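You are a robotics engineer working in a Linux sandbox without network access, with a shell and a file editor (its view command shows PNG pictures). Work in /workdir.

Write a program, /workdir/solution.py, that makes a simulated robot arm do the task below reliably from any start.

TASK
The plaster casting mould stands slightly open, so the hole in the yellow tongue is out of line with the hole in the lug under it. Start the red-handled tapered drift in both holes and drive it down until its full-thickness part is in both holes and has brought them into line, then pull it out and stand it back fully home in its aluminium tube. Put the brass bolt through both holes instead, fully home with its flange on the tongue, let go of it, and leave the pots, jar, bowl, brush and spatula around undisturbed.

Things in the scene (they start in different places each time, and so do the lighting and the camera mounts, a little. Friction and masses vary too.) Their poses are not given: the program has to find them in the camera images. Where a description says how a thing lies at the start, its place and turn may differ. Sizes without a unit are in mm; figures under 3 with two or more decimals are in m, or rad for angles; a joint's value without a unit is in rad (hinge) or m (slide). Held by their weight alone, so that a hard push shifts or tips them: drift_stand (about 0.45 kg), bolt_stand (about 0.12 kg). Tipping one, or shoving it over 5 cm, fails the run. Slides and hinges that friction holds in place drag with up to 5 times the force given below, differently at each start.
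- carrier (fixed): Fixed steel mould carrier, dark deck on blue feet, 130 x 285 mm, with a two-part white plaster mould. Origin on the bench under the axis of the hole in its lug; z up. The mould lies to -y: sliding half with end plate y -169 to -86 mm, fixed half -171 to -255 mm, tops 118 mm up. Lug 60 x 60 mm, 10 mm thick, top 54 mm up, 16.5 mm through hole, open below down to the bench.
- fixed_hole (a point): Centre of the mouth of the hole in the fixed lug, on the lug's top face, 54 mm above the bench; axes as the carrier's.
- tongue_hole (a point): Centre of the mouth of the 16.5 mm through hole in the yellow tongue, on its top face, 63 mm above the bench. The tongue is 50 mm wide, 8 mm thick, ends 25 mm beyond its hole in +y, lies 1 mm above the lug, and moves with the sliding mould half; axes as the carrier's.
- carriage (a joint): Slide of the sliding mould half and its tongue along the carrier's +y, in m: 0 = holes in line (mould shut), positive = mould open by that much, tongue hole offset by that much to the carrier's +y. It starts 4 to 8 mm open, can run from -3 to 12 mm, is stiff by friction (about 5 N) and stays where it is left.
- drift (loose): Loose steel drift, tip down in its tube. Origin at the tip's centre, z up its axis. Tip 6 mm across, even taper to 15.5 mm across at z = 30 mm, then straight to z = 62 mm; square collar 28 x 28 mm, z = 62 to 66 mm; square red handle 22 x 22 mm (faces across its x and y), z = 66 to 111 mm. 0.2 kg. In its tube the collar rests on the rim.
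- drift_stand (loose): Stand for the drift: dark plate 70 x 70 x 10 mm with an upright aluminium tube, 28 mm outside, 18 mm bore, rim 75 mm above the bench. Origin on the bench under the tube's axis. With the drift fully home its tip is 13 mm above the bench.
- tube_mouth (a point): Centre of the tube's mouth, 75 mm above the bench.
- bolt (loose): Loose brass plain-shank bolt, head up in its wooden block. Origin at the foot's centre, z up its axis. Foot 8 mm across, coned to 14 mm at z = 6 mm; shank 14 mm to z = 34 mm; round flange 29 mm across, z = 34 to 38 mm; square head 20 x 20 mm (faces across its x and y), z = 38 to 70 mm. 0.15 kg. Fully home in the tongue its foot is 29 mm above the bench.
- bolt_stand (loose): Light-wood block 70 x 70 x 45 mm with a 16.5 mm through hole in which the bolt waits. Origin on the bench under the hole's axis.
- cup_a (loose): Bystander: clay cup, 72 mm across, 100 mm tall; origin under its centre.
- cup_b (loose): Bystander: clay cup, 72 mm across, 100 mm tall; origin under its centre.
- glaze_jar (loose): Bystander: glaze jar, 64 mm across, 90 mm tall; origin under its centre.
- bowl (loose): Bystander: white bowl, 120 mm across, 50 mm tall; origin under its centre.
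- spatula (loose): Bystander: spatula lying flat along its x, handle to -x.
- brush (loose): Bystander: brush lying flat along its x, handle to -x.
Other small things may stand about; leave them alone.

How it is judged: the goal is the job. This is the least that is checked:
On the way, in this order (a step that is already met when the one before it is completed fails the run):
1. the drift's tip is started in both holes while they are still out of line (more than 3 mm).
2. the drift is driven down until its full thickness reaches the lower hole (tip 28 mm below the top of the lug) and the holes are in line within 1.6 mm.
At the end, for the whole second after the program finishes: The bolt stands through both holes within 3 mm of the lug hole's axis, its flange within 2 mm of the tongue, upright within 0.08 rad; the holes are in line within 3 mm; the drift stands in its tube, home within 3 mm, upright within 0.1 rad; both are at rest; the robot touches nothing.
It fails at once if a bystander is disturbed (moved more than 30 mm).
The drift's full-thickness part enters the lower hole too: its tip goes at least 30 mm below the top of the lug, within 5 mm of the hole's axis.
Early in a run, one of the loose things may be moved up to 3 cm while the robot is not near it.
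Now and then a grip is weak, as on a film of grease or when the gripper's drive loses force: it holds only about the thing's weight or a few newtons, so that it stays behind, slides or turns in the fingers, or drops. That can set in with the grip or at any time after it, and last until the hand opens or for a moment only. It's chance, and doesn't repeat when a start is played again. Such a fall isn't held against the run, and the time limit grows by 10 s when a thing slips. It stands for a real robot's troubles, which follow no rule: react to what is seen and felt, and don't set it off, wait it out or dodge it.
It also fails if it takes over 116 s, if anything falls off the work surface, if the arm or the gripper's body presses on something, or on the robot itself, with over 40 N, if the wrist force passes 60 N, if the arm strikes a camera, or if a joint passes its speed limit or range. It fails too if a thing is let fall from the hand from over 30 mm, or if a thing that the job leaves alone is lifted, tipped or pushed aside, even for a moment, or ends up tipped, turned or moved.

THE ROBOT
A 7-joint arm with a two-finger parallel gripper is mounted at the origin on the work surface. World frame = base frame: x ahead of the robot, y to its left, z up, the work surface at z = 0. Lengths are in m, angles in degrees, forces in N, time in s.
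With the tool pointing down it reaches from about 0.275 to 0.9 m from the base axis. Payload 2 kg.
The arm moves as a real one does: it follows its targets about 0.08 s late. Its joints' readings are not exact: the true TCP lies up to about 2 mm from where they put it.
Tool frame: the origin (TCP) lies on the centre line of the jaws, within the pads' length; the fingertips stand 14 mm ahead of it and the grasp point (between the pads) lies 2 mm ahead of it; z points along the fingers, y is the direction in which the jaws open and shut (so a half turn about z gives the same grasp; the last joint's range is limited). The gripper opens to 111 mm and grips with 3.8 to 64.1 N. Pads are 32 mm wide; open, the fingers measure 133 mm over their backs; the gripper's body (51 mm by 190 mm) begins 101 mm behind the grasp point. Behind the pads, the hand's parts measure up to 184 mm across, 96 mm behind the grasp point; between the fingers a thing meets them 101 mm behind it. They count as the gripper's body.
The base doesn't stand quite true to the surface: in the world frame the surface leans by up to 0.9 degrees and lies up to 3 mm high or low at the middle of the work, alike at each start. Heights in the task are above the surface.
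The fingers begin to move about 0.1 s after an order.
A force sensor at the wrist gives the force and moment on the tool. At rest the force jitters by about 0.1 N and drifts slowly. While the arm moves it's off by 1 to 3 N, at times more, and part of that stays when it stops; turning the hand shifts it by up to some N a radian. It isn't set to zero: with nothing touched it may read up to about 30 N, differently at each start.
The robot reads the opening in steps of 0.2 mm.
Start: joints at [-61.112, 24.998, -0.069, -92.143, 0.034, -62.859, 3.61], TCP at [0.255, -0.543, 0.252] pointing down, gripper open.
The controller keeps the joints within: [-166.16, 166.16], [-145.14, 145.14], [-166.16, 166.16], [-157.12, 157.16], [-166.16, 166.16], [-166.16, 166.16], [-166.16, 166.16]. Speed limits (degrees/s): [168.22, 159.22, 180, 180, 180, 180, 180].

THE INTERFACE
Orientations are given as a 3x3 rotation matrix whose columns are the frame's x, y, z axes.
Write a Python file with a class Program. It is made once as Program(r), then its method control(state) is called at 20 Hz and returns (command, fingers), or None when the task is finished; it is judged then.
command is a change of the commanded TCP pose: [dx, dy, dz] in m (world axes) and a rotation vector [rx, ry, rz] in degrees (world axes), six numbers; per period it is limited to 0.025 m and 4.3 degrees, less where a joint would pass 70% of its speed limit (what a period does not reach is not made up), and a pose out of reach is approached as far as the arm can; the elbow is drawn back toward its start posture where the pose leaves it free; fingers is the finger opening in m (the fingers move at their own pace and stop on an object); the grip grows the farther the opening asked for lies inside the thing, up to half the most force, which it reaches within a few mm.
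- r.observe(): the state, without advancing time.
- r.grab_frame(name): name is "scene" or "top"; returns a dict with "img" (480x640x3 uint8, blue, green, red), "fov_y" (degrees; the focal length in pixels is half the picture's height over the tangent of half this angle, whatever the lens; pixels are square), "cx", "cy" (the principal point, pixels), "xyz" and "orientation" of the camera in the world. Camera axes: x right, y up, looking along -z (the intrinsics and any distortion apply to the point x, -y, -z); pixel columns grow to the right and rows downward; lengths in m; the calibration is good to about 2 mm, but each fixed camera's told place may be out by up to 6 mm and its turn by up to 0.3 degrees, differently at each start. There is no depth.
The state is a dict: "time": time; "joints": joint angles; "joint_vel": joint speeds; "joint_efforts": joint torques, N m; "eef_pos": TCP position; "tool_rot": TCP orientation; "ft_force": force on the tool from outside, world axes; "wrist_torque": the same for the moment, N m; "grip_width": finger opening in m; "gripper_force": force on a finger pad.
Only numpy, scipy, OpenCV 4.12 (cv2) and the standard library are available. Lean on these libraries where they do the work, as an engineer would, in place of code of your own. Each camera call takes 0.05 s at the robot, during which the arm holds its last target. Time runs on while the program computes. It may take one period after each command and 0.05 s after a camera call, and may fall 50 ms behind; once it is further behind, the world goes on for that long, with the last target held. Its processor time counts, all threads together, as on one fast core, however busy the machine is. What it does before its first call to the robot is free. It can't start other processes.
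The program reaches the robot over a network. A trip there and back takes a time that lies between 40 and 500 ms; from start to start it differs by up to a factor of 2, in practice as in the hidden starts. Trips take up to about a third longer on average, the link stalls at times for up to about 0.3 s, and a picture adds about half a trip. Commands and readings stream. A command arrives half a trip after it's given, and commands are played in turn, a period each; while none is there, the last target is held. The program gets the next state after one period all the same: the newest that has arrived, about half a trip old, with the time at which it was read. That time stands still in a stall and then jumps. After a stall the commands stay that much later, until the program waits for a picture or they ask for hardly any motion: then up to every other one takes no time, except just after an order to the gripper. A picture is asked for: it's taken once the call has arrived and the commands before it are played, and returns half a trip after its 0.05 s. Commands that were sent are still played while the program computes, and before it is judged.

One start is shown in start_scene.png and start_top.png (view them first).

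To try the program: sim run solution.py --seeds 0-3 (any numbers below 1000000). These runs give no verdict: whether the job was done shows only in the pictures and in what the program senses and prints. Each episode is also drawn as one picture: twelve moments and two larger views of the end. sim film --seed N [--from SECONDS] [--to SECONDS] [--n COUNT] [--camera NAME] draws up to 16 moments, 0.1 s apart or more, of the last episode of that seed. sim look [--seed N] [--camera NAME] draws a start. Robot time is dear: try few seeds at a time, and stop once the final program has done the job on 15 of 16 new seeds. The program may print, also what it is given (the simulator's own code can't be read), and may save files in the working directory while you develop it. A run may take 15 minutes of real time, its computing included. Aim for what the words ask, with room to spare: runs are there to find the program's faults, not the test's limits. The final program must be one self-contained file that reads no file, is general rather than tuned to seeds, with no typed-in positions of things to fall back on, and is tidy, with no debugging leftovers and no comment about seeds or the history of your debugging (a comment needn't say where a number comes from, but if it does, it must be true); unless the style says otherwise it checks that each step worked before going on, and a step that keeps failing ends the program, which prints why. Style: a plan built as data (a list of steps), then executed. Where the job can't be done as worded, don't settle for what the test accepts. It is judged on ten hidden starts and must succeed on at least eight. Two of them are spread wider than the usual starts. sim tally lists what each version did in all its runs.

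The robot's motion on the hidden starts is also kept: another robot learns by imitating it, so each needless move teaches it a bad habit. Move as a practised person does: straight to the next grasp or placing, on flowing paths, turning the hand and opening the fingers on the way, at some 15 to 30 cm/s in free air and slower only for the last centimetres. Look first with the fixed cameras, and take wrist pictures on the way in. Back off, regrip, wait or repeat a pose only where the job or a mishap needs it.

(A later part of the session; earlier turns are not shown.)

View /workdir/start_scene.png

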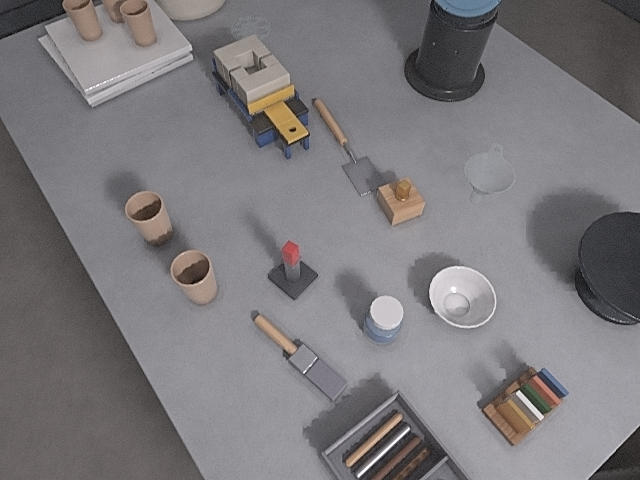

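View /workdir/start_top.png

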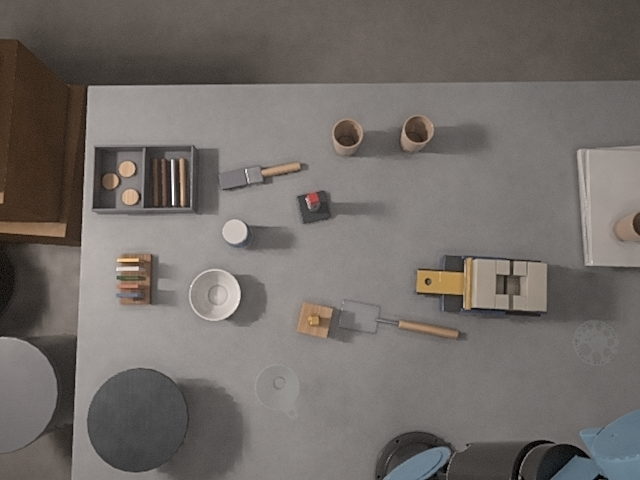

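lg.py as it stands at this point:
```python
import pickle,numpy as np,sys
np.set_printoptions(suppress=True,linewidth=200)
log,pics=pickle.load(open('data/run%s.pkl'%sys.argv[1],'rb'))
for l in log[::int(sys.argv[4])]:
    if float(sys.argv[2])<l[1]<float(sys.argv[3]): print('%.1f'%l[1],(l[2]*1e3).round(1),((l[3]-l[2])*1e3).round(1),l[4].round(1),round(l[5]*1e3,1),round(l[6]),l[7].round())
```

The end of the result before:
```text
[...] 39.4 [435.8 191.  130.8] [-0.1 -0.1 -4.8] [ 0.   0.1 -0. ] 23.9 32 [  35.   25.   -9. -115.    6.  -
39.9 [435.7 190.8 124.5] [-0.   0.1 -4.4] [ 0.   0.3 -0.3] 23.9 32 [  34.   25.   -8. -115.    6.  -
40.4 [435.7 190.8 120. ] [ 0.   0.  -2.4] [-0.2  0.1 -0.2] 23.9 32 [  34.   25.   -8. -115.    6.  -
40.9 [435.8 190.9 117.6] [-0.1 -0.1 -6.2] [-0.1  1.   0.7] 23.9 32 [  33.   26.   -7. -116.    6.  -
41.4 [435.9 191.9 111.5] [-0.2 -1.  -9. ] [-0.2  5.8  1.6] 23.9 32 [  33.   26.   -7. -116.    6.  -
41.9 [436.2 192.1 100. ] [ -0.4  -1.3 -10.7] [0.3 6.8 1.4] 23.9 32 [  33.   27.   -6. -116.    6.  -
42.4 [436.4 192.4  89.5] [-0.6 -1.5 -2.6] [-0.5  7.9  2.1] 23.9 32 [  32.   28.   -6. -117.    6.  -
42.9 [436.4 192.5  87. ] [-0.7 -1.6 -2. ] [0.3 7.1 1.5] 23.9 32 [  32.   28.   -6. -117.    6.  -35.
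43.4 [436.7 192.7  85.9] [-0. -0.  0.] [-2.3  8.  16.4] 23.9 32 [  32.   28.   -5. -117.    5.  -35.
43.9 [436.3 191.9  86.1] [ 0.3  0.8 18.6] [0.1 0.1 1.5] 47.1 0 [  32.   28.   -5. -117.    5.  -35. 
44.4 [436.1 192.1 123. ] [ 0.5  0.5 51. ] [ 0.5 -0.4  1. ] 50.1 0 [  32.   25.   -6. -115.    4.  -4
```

```bash
cd /workdir && cat solution.py hook.py > dev.py; cat >> dev.py <<'E'
INJ=[lambda s,j,a: s.startswith('put the bolt') and j.held is BOLT and np.linalg.norm(a.pos[:2]-j.site(BOLT,STAND)[0])>0.07]
E
sim run dev.py --seeds 13-14; sim tally | tail -1
```

```text
seed 13: ran (33.31 s, 0.47 s of it while the program computed)
  peaks (forces smoothed over 0.04 s; joint_speed as a share of its limit): {'wrist_N': 13.28, 'joint_speed': 0.3}
  printed:
      INJECT 0 25.875 [0.637 0.268 0.172]
    27.8 s, put the bolt through both holes: the bolt slipped out of the fingers
    the bolt lies on the bench
    stopping, could not put the bolt through both holes: it lies where the hand has no room to stand it up
    data/run017.pkl
seed 14: ran (65.68 s, 0.46 s of it while the program computed)
  peaks (forces smoothed over 0.04 s; joint_speed as a share of its limit): {'wrist_N': 36.61, 'joint_speed': 0.7}
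  printed:
    27.0 s, put the bolt through both holes: the bolt slipped out of the fingers
    31.4 s, put the bolt through both holes: the bolt slipped out of the fingers
      INJECT 0 35.6083 [0.45  0.215 0.202]
    37.1 s, put the bolt through both holes: the bolt slipped out of the fingers
    the bolt lies on the bench
    stopping, could not put the bolt through both holes: cannot get the bolt into its stand
    data/run018.pkl
seed 13 drawn, picture: /workdir/pics/film_48_13.png
seed 14 drawn, picture: /workdir/pics/film_48_14.png
2 run
The program as it stands hasn't run.
```

View /workdir/pics/film_48_13.png

View /workdir/pics/film_48_14.png

```bash
cd /workdir && python3 lg.py 018 24.5 66 6
```

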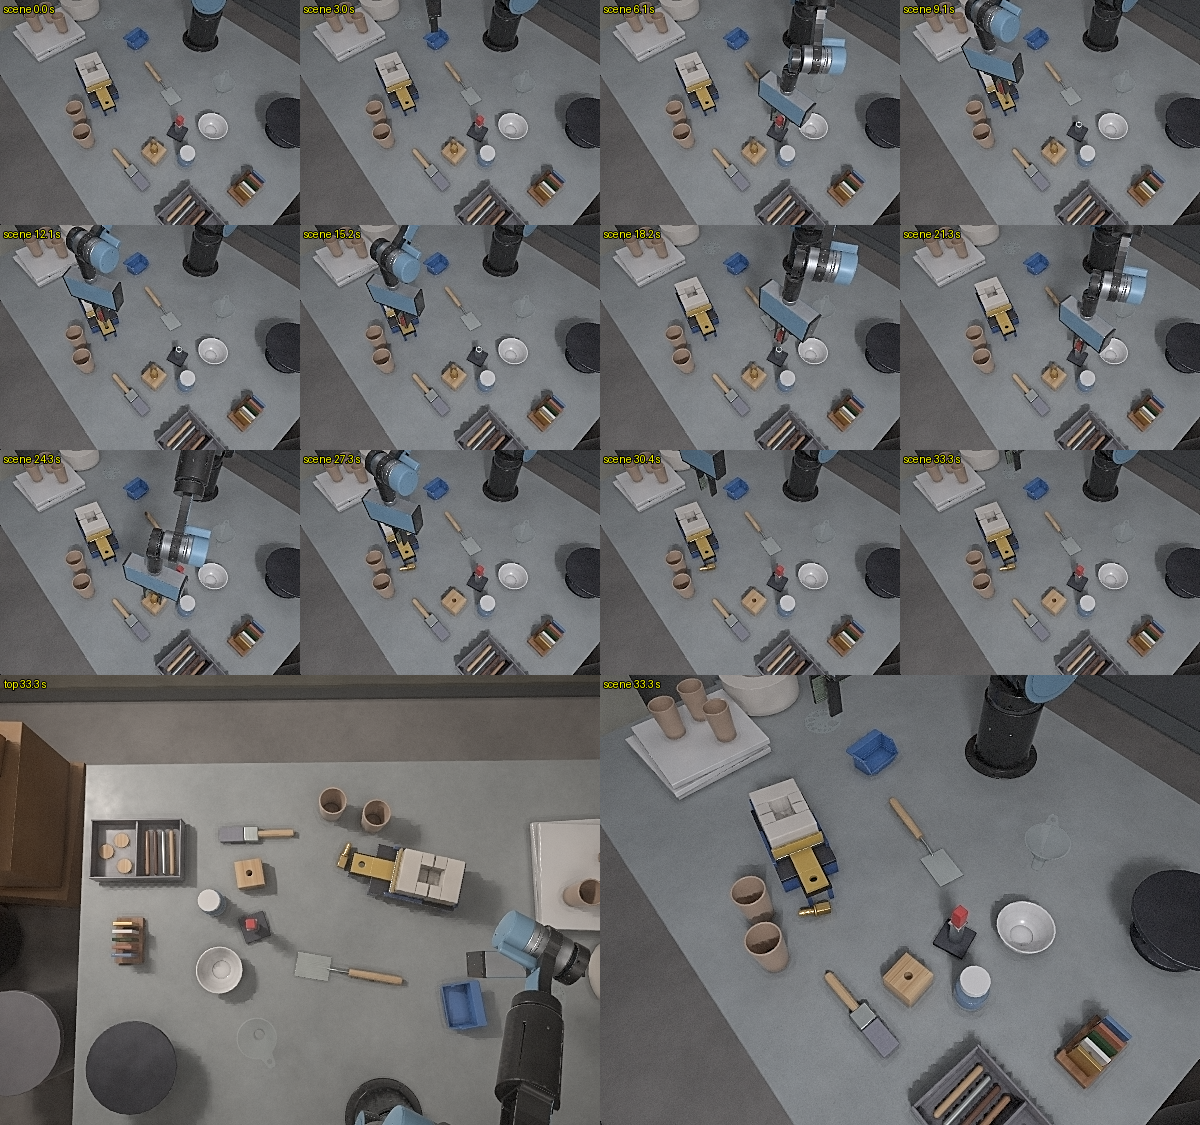

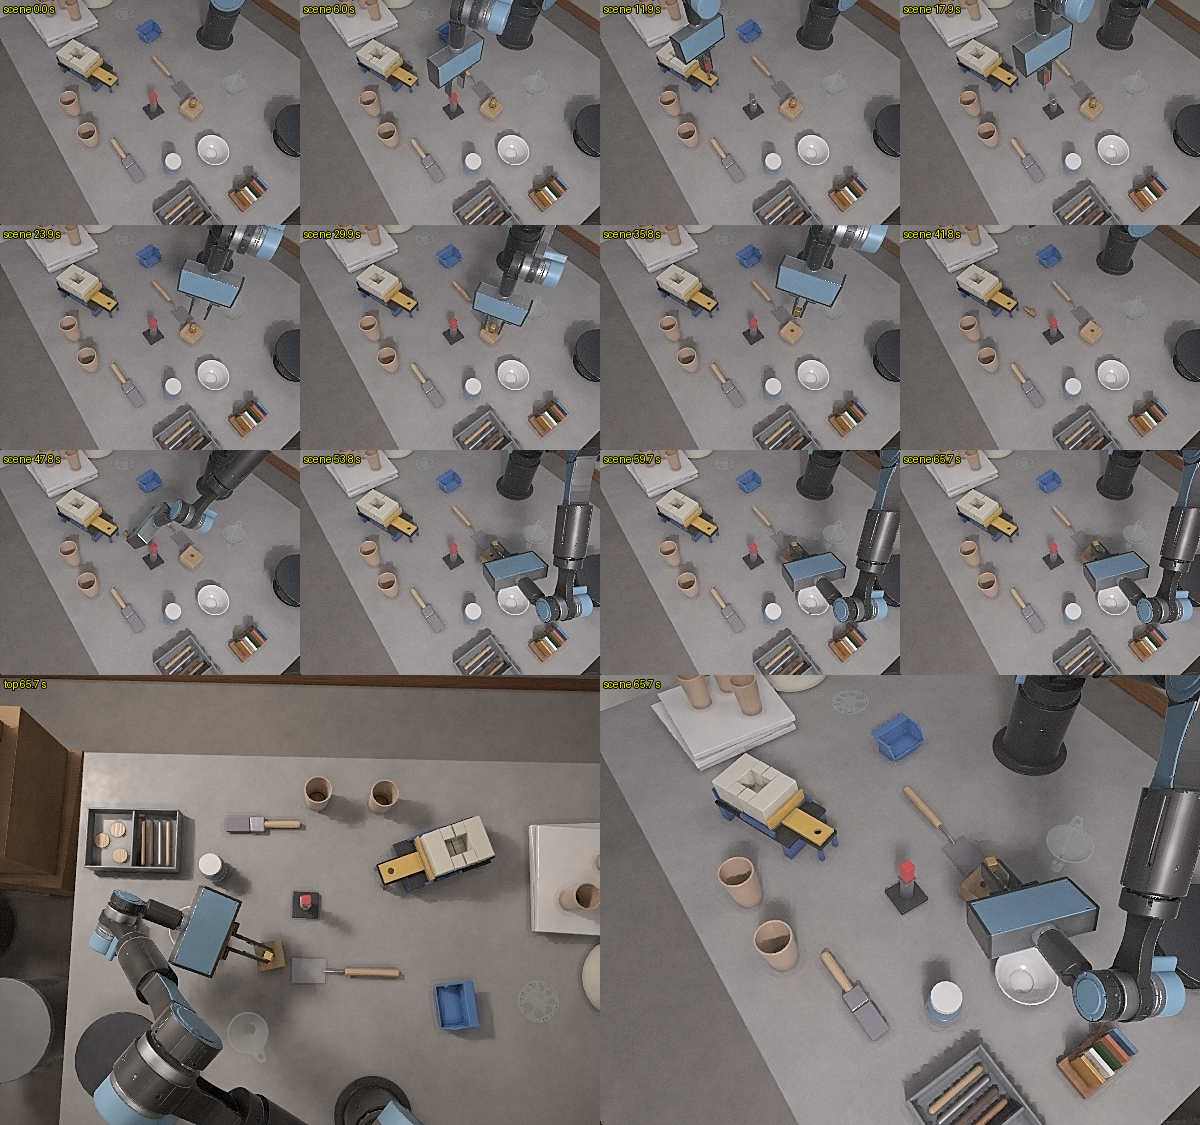

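```text
24.5 [389.  267.5 150.1] [ 0.3  1.1 -1.9] [-0.1 -0.4  2.2] 50.1 0 [  50.   24.  -14. -113.    9.  -45.    0.]
24.8 [388.6 268.1 150.4] [ 15.    8.2 -43.1] [ 0.1 -0.5  2.2] 50.1 0 [  50.   24.  -14. -113.    9.  -45.    0.]
25.1 [396.6 273.4 133.8] [  9.1   4.  -61.3] [0.7 0.  2.7] 50.1 0 [  48.   26.  -13. -113.    9.  -42.   -0.]
25.4 [405.7 276.3  84.3] [ -0.1   1.1 -16.3] [-0.1 -1.5  0.4] 50.1 0 [  46.   31.  -11. -114.   10.  -37.   -1.]
25.7 [405.4 277.4  69. ] [ 0.2  0.  -1. ] [-0.1 -0.5  2.3] 50.1 0 [  45.   32.  -10. -114.   10.  -35.   -1.]
26.0 [405.4 277.6  68.4] [ 0.2 -0.2 -0.2] [-0.3 -0.4  2.1] 23.6 0 [  45.   32.   -9. -115.    9.  -35.   -0.]
26.3 [405.5 277.4  68.4] [ 0.1 -0.  26.6] [-0.1 -0.1  1.5] 20.0 10 [  45.   32.   -9. -115.    9.  -34.   -0.]
26.6 [405.6 277.2  69.7] [ 0.   0.2 78.7] [0.8 0.8 0.9] 20.0 9 [  44.   32.   -8. -115.    8.  -35.    0.]
26.9 [405.3 276.9 105.6] [ 5.6 -6.9 88.1] [-0.4 -1.3  2.2] 15.3 0 [  45.   28.   -9. -114.    7.  -39.    2.]
27.2 [405.6 277.4 160.6] [ 1.  -9.6 24.1] [ 0.5 -1.4  2.4] 14.1 0 [  45.   23.   -9. -111.    6.  -46.    3.]
27.5 [412.5 269.9 198.5] [-23.3  -3.8 -48.2] [ 0.7 -0.7  3.3] 14.1 0 [  44.   20.   -9. -109.    5.  -51.    3.]
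27.8 [404.2 266.4 177.7] [-15.2  -0.2 -27.7] [-0.5 -0.2  2.6] 49.4 0 [  44.   21.   -9. -111.    5.  -48.    3.]
28.7 [389.1 266.2 150.6] [  9.7   6.6 -26.3] [-0.  -0.5  2.1] 50.1 0 [  45.   22.   -8. -114.    5.  -44.    4.]
28.8 [389.2 266.2 150.6] [ 16.5  11.2 -70.5] [ 0.1 -0.5  2.2] 50.1 0 [  45.   22.   -8. -114.    5.  -44.    4.]
29.4 [396.6 271.1 134.8] [  9.1   6.3 -66.8] [-1.1 -0.1  3.9] 50.1 0 [  44.   24.   -7. -114.    5.  -42.    3.]
29.6 [406.6 277.8  91.5] [ -1.   -0.5 -23.5] [ 0.2 -0.7  2.2] 50.1 0 [  43.   29.   -6. -115.    6.  -37.    3.]
29.9 [405.8 277.6  69. ] [-0.2 -0.2 -1. ] [-0.  -0.7  2.1] 50.1 0 [  43.   31.   -6. -115.    6.  -34.    3.]
30.2 [405.6 277.7  68.7] [-0.  -0.3  0.3] [-1.3 -0.6  7.6] 19.8 32 [  42.   31.   -5. -116.    6.  -34.    3.]
30.5 [405.6 277.5  68.4] [ 0.  -0.2 35.3] [ 0.  -0.1  2.7] 20.0 4 [  42.   31.   -5. -116.    6.  -34.    3.]
30.8 [405.5 277.2  68.3] [ 0.1  0.1 89.1] [-0.1 -0.4  1.7] 20.0 4 [  42.   31.   -5. -116.    6.  -34.    3.]
31.1 [404.6 276.5  91.6] [ 12.7 -15.6 107.5] [-0.3 -0.3  2. ] 19.8 4 [  42.   29.   -5. -115.    5.  -37.    4.]
31.4 [405.6 277.4 150.2] [ 25.3 -35.8  52.6] [-0.2 -1.   2.8] 14.1 0 [  43.   23.   -6. -112.    4.  -45.    4.]
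31.7 [406.6 276.4 186.2] [  0.  -20.6 -14.1] [-0.8  0.2  2.4] 14.1 0 [  43.   20.   -6. -110.    4.  -50.    5.]
31.9 [428.3 246.2 204.7] [-39.3  20.  -54.7] [ 0.5 -1.2  2. ] 14.1 0 [  39.   19.   -7. -109.    3.  -52.    1.]
33.0 [389.4 265.6 150.5] [-0.2  0.6 -0.8] [ 0.2 -0.4  1.8] 50.1 0 [  40.   20.   -6. -111.    3.  -50.    2.]
33.3 [389.3 265.7 150.5] [ 12.4   8.9 -34.7] [ 0.1 -0.4  2. ] 50.1 0 [  43.   22.   -6. -115.    4.  -44.    5.]
33.6 [392.8 268.7 144.6] [ 12.8   8.7 -68.8] [-0.8 -0.7  3.4] 50.1 0 [  43.   22.   -6. -115.    4.  -43.    5.]
33.9 [405.9 277.3  97.1] [ -0.2   0.  -29.1] [ 0.1 -1.4  2. ] 50.1 0 [  42.   28.   -5. -115.    4.  -38.    4.]
34.2 [405.6 277.2  69.4] [ 0.   0.1 -1.4] [0.2 0.1 1.7] 50.1 0 [  42.   31.   -4. -116.    5.  -34.    4.]
34.5 [405.8 277.5  68.8] [-0.2 -0.1 -0.6] [ 0.3 -0.8  2.9] 19.8 32 [  42.   31.   -4. -116.    5.  -34.    4.]
34.8 [405.8 277.5  68.7] [-0.2 -0.1 26.2] [ 0.3 -0.6  5.4] 19.8 32 [  41.   31.   -4. -116.    5.  -34.    4.]
35.1 [404.6 276.8  69.8] [ 1.   0.6 78.6] [-0.4 -0.  -0.5] 19.8 32 [  41.   30.   -4. -116.    5.  -34.    4.]
35.4 [404.8 277.1 111.4] [ 7.2 -8.7 84.1] [0.2 0.4 0.7] 19.8 32 [  42.   27.   -5. -114.    4.  -40.    4.]
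35.7 [405.  277.3 171.8] [ 53.4 -74.5  30.2] [-0.6  0.2  0.8] 19.8 32 [  42.   21.   -5. -111.    3.  -48.    5.]
36.0 [423.1 253.9 203.1] [  88.2 -125.6   -1.1] [-0.5  1.6  0.6] 19.8 32 [  39.   19.   -6. -109.    3.  -52.    1.]
36.3 [466.  192.2 204.1] [  98.2 -138.4   -2.1] [-0.1  0.1  2.6] 29.6 0 [  31.   21.   -7. -107.    3.  -53.   -7.]
36.6 [530.6  99.8 204. ] [  83.5 -116.5   -5. ] [ 1.  -1.2  2.4] 31.1 0 [  20.   24.   -7. -102.    4.  -55.  -19.]
36.9 [574.4  38.3 204.3] [ 51.4 -71.5 -47.1] [ 0.4 -0.2  2.1] 27.7 0 [ 12.  27.  -6. -97.   4. -57. -26.]
37.2 [622.6 -32.4 192.7] [  2.6  -2.4 -50.1] [ 0.6 -2.6  3.1] 14.1 0 [  4.  32.  -5. -90.   3. -58. -32.]
37.5 [625.  -32.9 149.9] [ -5.5 -18.8  -0.1] [-0.5  0.2  1.9] 14.1 0 [  3.  35.  -4. -92.   3. -54. -32.]
37.8 [624.9 -36.5 144.3] [ -5.7 -15.6   5.7] [0.7 0.1 1.9] 46.6 0 [  2.  35.  -4. -93.   3. -53. -33.]
38.8 [619.3 -51.8 150.5] [-3.7 -3.4 17.8] [ 0.3 -0.6  2.4] 50.1 0 [  1.  34.  -3. -93.   2. -53. -33.]
39.0 [619.  -52.5 150.4] [-56.4 -47.3  38.3] [ 0.  -1.1  2. ] 50.1 0 [  0.  34.  -3. -93.   2. -53. -33.]
39.4 [600.1 -68.2 182.7] [-105.3  -88.8   16.4] [ 2.5 -0.2  3. ] 50.1 0 [ -1.  30.  -4. -94.   2. -56. -33.]
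39.6 [ 537.1 -121.4  195.1] [-110.3  -92.8   14.5] [ 0.6 -1.3  2.7] 50.1 0 [  -4.   26.   -7. -101.    4.  -54.  -33.]
40.0 [ 461.7 -184.8  206.2] [-94.6 -79.8  12.5] [-1.4 -0.3  3.6] 50.1 0 [  -9.   21.  -11. -107.    5.  -53.  -34.]
41.3 [ 359.3 -271.1  220.4] [-0.4 -0.4 -0.4] [ 0.1 -0.5  2. ] 50.1 0 [ -13.   19.  -13. -110.    5.  -53.  -35.]
41.9 [ 358.8 -271.6  220.4] [15.  24.9 -3.5] [ 0.1 -0.7  2.2] 50.1 0 [ -20.   17.  -15. -111.    5.  -53.  -37.]
42.2 [ 360.3 -268.6  218.5] [ 55.3  91.2 -10.4] [-0.5 -1.6  2.4] 38.3 0 [ -19.   16.  -15. -112.    5.  -52.  -35.]
42.4 [ 389.  -221.5  213. ] [ 69.2 114.8 -13.7] [ 0.4 -0.3  2.2] 37.9 0 [ -10.   14.  -16. -117.    3.  -44.  -15.]
42.8 [ 432.7 -148.6  206.1] [ 68.  112.6 -15.8] [-0.6 -2.3  1. ] 37.9 0 [  11.   14.  -21. -122.   -7.  -35.   23.]
43.1 [475.6 -74.9 196. ] [ 65.3 105.6 -16.9] [-0.2 -0.1  1.8] 37.9 0 [  35.   22.  -31. -121.  -17.  -31.   63.]
43.4 [516.7  -7.6 187.3] [ 33.7  54.  -51.1] [-0.6 -1.   0.4] 37.9 0 [  49.   33.  -37. -114.  -17.  -35.   88.]
43.7 [546.9  41.  161.4] [  3.4   5.4 -74.8] [ 0.7 -0.1  1.8] 37.9 0 [  54.   43.  -38. -107.  -15.  -40.  103.]
44.0 [546.7  40.  113.1] [  3.6   6.4 -38.1] [-0.7 -1.1  1.4] 37.9 0 [  52.   47.  -36. -109.  -15.  -35.  107.]
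44.2 [546.3  39.6  80.5] [ 4.1  6.7 -5.5] [-0.4 -1.7  0.9] 37.9 0 [  52.   50.  -35. -110.  -15.  -31.  109.]
44.6 [547.4  41.   76.7] [ 2.9  5.3 -1.7] [-0.6 -0.8  2.4] 37.9 0 [  51.   50.  -34. -110.  -16.  -31.  110.]
44.9 [547.3  40.9  76. ] [ 3.   5.4 -1. ] [0. 0. 0.] 37.9 0 [  51.   50.  -34. -110.  -17.  -31.  111.]
45.2 [547.1  40.7  76. ] [ 3.2  5.6 -3.3] [0.3 0.2 0.1] 37.9 0 [  51.   50.  -33. -110.  -18.  -31.  111.]
45.4 [547.1  40.7  76. ] [ 3.3  5.7 -6.2] [ 0.1 -0.   0.1] 37.9 0 [  51.   50.  -33. -110.  -18.  -31.  112.]
45.8 [547.1  40.8  73.9] [ 3.2  5.5 -7.2] [ 0.4 -0.1  0.4] 37.9 0 [  50.   50.  -33. -110.  -19.  -31.  112.]
46.1 [547.   40.7  70.2] [ 3.3  5.7 -8. ] [0.1 0.  0.2] 37.9 0 [  50.   50.  -32. -110.  -19.  -30.  113.]
46.3 [547.   40.7  68. ] [  3.3   5.7 -12.4] [ 0.3 -0.   0.2] 37.9 0 [  50.   50.  -32. -111.  -20.  -30.  113.]
46.6 [547.1  40.7  62.5] [  3.3   5.6 -13.6] [ 0.4 -0.4  0. ] 37.9 0 [  50.   51.  -32. -111.  -20.  -30.  114.]
47.0 [547.   40.6  55.3] [  3.3   5.7 -13.1] [ 0.5 -0.3 -0.2] 37.9 0 [  50.   51.  -31. -111.  -20.  -29.  115.]
47.3 [547.   40.7  48.5] [  3.3   5.7 -13. ] [ 0.3 -0.5 -0. ] 37.9 0 [  50.   52.  -31. -111.  -21.  -28.  115.]
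47.5 [547.   40.7  42.6] [  3.3   5.7 -13.7] [ 0.3 -0.   0.3] 37.9 0 [  49.   52.  -31. -111.  -21.  -28.  116.]
47.9 [547.   40.7  35.4] [  3.3   5.7 -10.4] [ 0.4 -0.1  0.5] 37.9 0 [  49.   53.  -31. -111.  -21.  -27.  116.]
48.1 [547.   40.7  30. ] [ 3.3  5.7 -5. ] [ 0.2 -0.2 -0. ] 37.9 0 [  49.   54.  -31. -111.  -21.  -26.  117.]
48.4 [546.9  40.5  25.7] [ 3.4  5.8 -0.7] [ 0.3 -0.3  0.1] 31.7 0 [  49.   54.  -31. -111.  -21.  -26.  117.]
48.8 [547.   40.5  25.7] [ 3.3  5.8 18.2] [-0.3  0.1  2.2] 19.8 32 [  49.   54.  -31. -111.  -21.  -26.  117.]
49.1 [546.9  40.8  26.1] [ 3.4  5.5 70.5] [ 0.2 -0.4 -2.3] 19.8 32 [  49.   54.  -31. -111.  -21.  -26.  117.]
49.4 [545.4  40.1  56.3] [ 4.9  6.3 94. ] [ 0.2 -0.4 -1.9] 19.8 32 [  49.   51.  -31. -111.  -22.  -29.  116.]
49.7 [546.4  40.5 112. ] [ 3.1  7.3 89.2] [ 0.5 -0.5 -1. ] 19.8 32 [  49.   44.  -31. -110.  -22.  -35.  113.]
49.9 [546.2  40.2 155.2] [-9.  28.5 57.8] [-0.  -0.6 -1.4] 19.8 32 [  49.   40.  -31. -109.  -23.  -41.  111.]
50.3 [543.4  44.7 211.7] [-22.1  50.8   1.4] [ 1.5  0.1 -1.5] 19.8 32 [  49.   34.  -29. -106.  -23.  -49.  106.]
50.6 [529.7  68.3 216.3] [-24.2  53.9  -3.2] [ 0.6  0.4 -1.9] 19.8 32 [  44.   32.  -22. -103.  -22.  -57.   91.]
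50.9 [513.   96.9 217.3] [-23.3  52.1  -4.2] [ 0.7  0.4 -2. ] 19.8 32 [ 40.  32. -14. -99. -19. -67.  75.]
51.2 [498.2 122.2 217.2] [-24.4  53.6  -4.2] [ 0.1  0.4 -1.4] 19.8 32 [ 37.  33.  -8. -95. -18. -75.  62.]
51.5 [483.4 148.1 216.9] [-25.4  54.6  -3.9] [ 0.5 -0.5 -2.2] 19.8 32 [ 36.  36.  -3. -92. -18. -83.  50.]
51.8 [467.3 174.9 216.8] [-25.2  54.5  -3.8] [-0.4  0.1 -1.6] 19.8 32 [ 35.  39.   1. -88. -18. -91.  38.]
52.1 [451.2 202.4 216.7] [-24.9  53.9  -3.7] [ 0.9 -1.  -2.2] 19.8 32 [ 36.  42.   6. -85. -18. -99.  25.]
52.4 [436.4 227.8 216.6] [-25.   53.8  -6.6] [ 0.   0.6 -0.8] 19.8 32 [  37.   45.    9.  -82.  -20. -105.   14.]
52.6 [421.1 254.  216.5] [-13.2  33.5 -49.8] [ 1.5  1.5 -0.8] 19.8 32 [  39.   48.   12.  -80.  -21. -111.    3.]
53.0 [406.8 278.9 208.6] [  1.1   8.6 -90.9] [ 0.6  1.  -0.9] 19.8 32 [  42.   51.   15.  -79.  -23. -114.   -8.]
53.2 [405.3 281.3 163.5] [  2.6   6.3 -52.5] [ 0.6  0.9 -2. ] 19.8 32 [  43.   55.   13.  -78.  -23. -111.   -9.]
53.6 [404.2 281.3 112.5] [ 3.7  6.2 -1.5] [-0.  -0.1 -2.7] 19.8 32 [  44.   59.   11.  -78.  -22. -107.   -9.]
53.9 [404.8 282.1 112.8] [ 3.1  5.5 -1.8] [ 0.6 -0.1 -2.1] 19.8 32 [  46.   59.    9.  -77.  -22. -107.  -10.]
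54.2 [404.6 282.  112.4] [ 3.2  5.6 -1.6] [0.  0.1 0.1] 19.8 32 [  46.   60.    7.  -77.  -21. -107.  -11.]
54.5 [404.6 281.9 112.1] [ 3.3  5.6 -3.8] [-0.1  0.   0.2] 19.8 32 [  47.   60.    6.  -77.  -20. -106.  -12.]
54.8 [404.6 281.9 111.5] [ 3.3  5.6 -6.3] [-0.2  0.   0.1] 19.8 32 [  48.   60.    5.  -76.  -20. -106.  -12.]
55.0 [404.5 281.9 109.4] [ 3.3  5.7 -7.1] [0.  0.2 0.1] 19.8 32 [  48.   61.    4.  -76.  -19. -106.  -13.]
55.4 [404.5 281.9 105.6] [ 3.3  5.7 -8.4] [-0.4  0.1  0.1] 19.8 32 [  49.   61.    3.  -76.  -19. -105.  -13.]
55.7 [404.6 281.9 102.9] [  3.3   5.7 -12.3] [0.2 0.  0.5] 19.8 32 [  49.   61.    3.  -76.  -19. -105.  -14.]
56.0 [404.6 281.1  99.2] [ 3.3  6.4 -9.7] [ 0.2  2.6 13. ] 19.8 32 [  50.   62.    2.  -76.  -18. -105.  -14.]
56.3 [404.7 279.7  98.8] [ 3.2  7.8 10.6] [ 0.5  6.8 30.8] 19.8 32 [  50.   62.    1.  -75.  -18. -105.  -14.]
56.6 [404.8 279.4  98.9] [ 2.9  7.8 16.7] [ 0.7 -2.  17. ] 19.8 32 [  50.   63.    1.  -75.  -18. -105.  -14.]
56.9 [404.7 282.2 110.8] [1.9 1.6 0.3] [-0.3  0.2  0.3] 19.8 32 [  50.   61.    0.  -75.  -18. -105.  -15.]
57.1 [404.4 281.6 117.2] [ 2.1  2.2 -6.2] [ 0.1 -0.1  0.5] 19.8 32 [  51.   61.   -0.  -75.  -17. -105.  -15.]
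57.5 [403.  277.9 112. ] [ 3.4  5.9 -1. ] [-0.1  0.2  0.3] 19.8 32 [  51.   61.   -0.  -76.  -17. -105.  -16.]
57.7 [402.9 277.8 112.1] [ 3.6  6.  -1.1] [ 0.  -0.   0.3] 19.8 32 [  51.   61.   -1.  -76.  -17. -105.  -16.]
58.1 [403.1 278.1 112. ] [ 3.4  5.7 -1.8] [ 0.1 -0.1 -0.1] 19.8 32 [  51.   61.   -1.  -76.  -17. -105.  -16.]
58.4 [403.2 278.1 112. ] [ 3.3  5.7 -4.8] [0.3 0.  0.1] 19.8 32 [  51.   61.   -1.  -76.  -17. -105.  -16.]
58.7 [403.2 278.2 110.8] [ 3.3  5.6 -6.6] [0.3 0.2 0.1] 19.8 32 [  51.   61.   -1.  -76.  -17. -104.  -16.]
58.9 [403.2 278.1 108.1] [ 3.3  5.7 -7. ] [ 0.1 -0.1 -0.6] 19.8 32 [  51.   61.   -1.  -76.  -17. -104.  -16.]
59.3 [403.2 278.1 104.8] [ 3.3  5.7 -9.9] [ 0.  -0.2 -0. ] 19.8 32 [  51.   62.   -2.  -76.  -17. -104.  -16.]
59.6 [403.2 278.2 101.5] [  3.3   5.6 -13.1] [ 0.1 -0.1  0.1] 19.8 32 [  51.   62.   -2.  -76.  -17. -104.  -16.]
59.9 [402.9 277.   99.1] [3.6 6.8 2.5] [ 1.1  3.9 18.4] 19.8 32 [  51.   62.   -2.  -75.  -17. -104.  -16.]
60.2 [402.9 275.6  98.7] [ 3.6  8.2 17.4] [ 1.5  7.3 34.5] 19.8 32 [  51.   63.   -2.  -75.  -17. -104.  -16.]
60.4 [403.3 278.  100.4] [ 5.3 11.7 11.7] [ 0.3  0.4 -1.9] 19.8 32 [  51.   62.   -2.  -75.  -16. -104.  -16.]
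60.8 [403.5 278.9 117.6] [ 5.7 12.4 -6.5] [-0.1 -0.3 -0.3] 19.8 32 [  52.   61.   -2.  -76.  -16. -105.  -17.]
61.1 [405.8 285.  111.7] [ 3.4  6.3 -0.7] [ 0.1 -0.  -0.5] 19.8 32 [  52.   62.   -2.  -74.  -16. -105.  -17.]
61.3 [405.7 285.6 111.3] [ 3.5  5.8 -0.3] [ 0.3 -0.1 -0.3] 19.8 32 [  52.   62.   -2.  -74.  -16. -105.  -17.]
61.6 [405.7 285.7 111.8] [ 3.5  5.6 -0.9] [ 0.1 -0.1  0.2] 19.8 32 [  52.   62.   -2.  -74.  -16. -105.  -17.]
62.0 [405.9 285.6 112.1] [ 3.4  5.7 -3.8] [-0.3 -0.1  0.2] 19.8 32 [  52.   62.   -2.  -74.  -16. -105.  -17.]
62.3 [406.  285.8 111.9] [ 3.2  5.5 -6.7] [-0.1  0.1  0.2] 19.8 32 [  52.   62.   -2.  -74.  -16. -105.  -17.]
62.6 [405.9 285.7 108.9] [ 3.3  5.6 -6.6] [ 0.1 -0.2 -0.1] 19.8 32 [  52.   62.   -2.  -74.  -16. -105.  -17.]
62.9 [406.  285.6 105.6] [ 3.3  5.7 -8.4] [ 0.2 -0.   0.2] 19.8 32 [  52.   62.   -2.  -74.  -16. -105.  -16.]
63.1 [406.  285.5 102.8] [  3.2   5.8 -12.3] [ 0.  -0.1  0.3] 19.8 32 [  52.   63.   -2.  -74.  -16. -105.  -16.]
63.5 [405.8 285.1  98.8] [ 3.4  6.2 -9.3] [ 0.9  2.3 11.5] 19.8 32 [  52.   63.   -2.  -74.  -16. -105.  -16.]
63.7 [405.6 283.9  97.9] [ 3.6  7.4 11.4] [ 0.8  5.2 27.4] 19.8 32 [  52.   63.   -2.  -74.  -16. -105.  -16.]
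```

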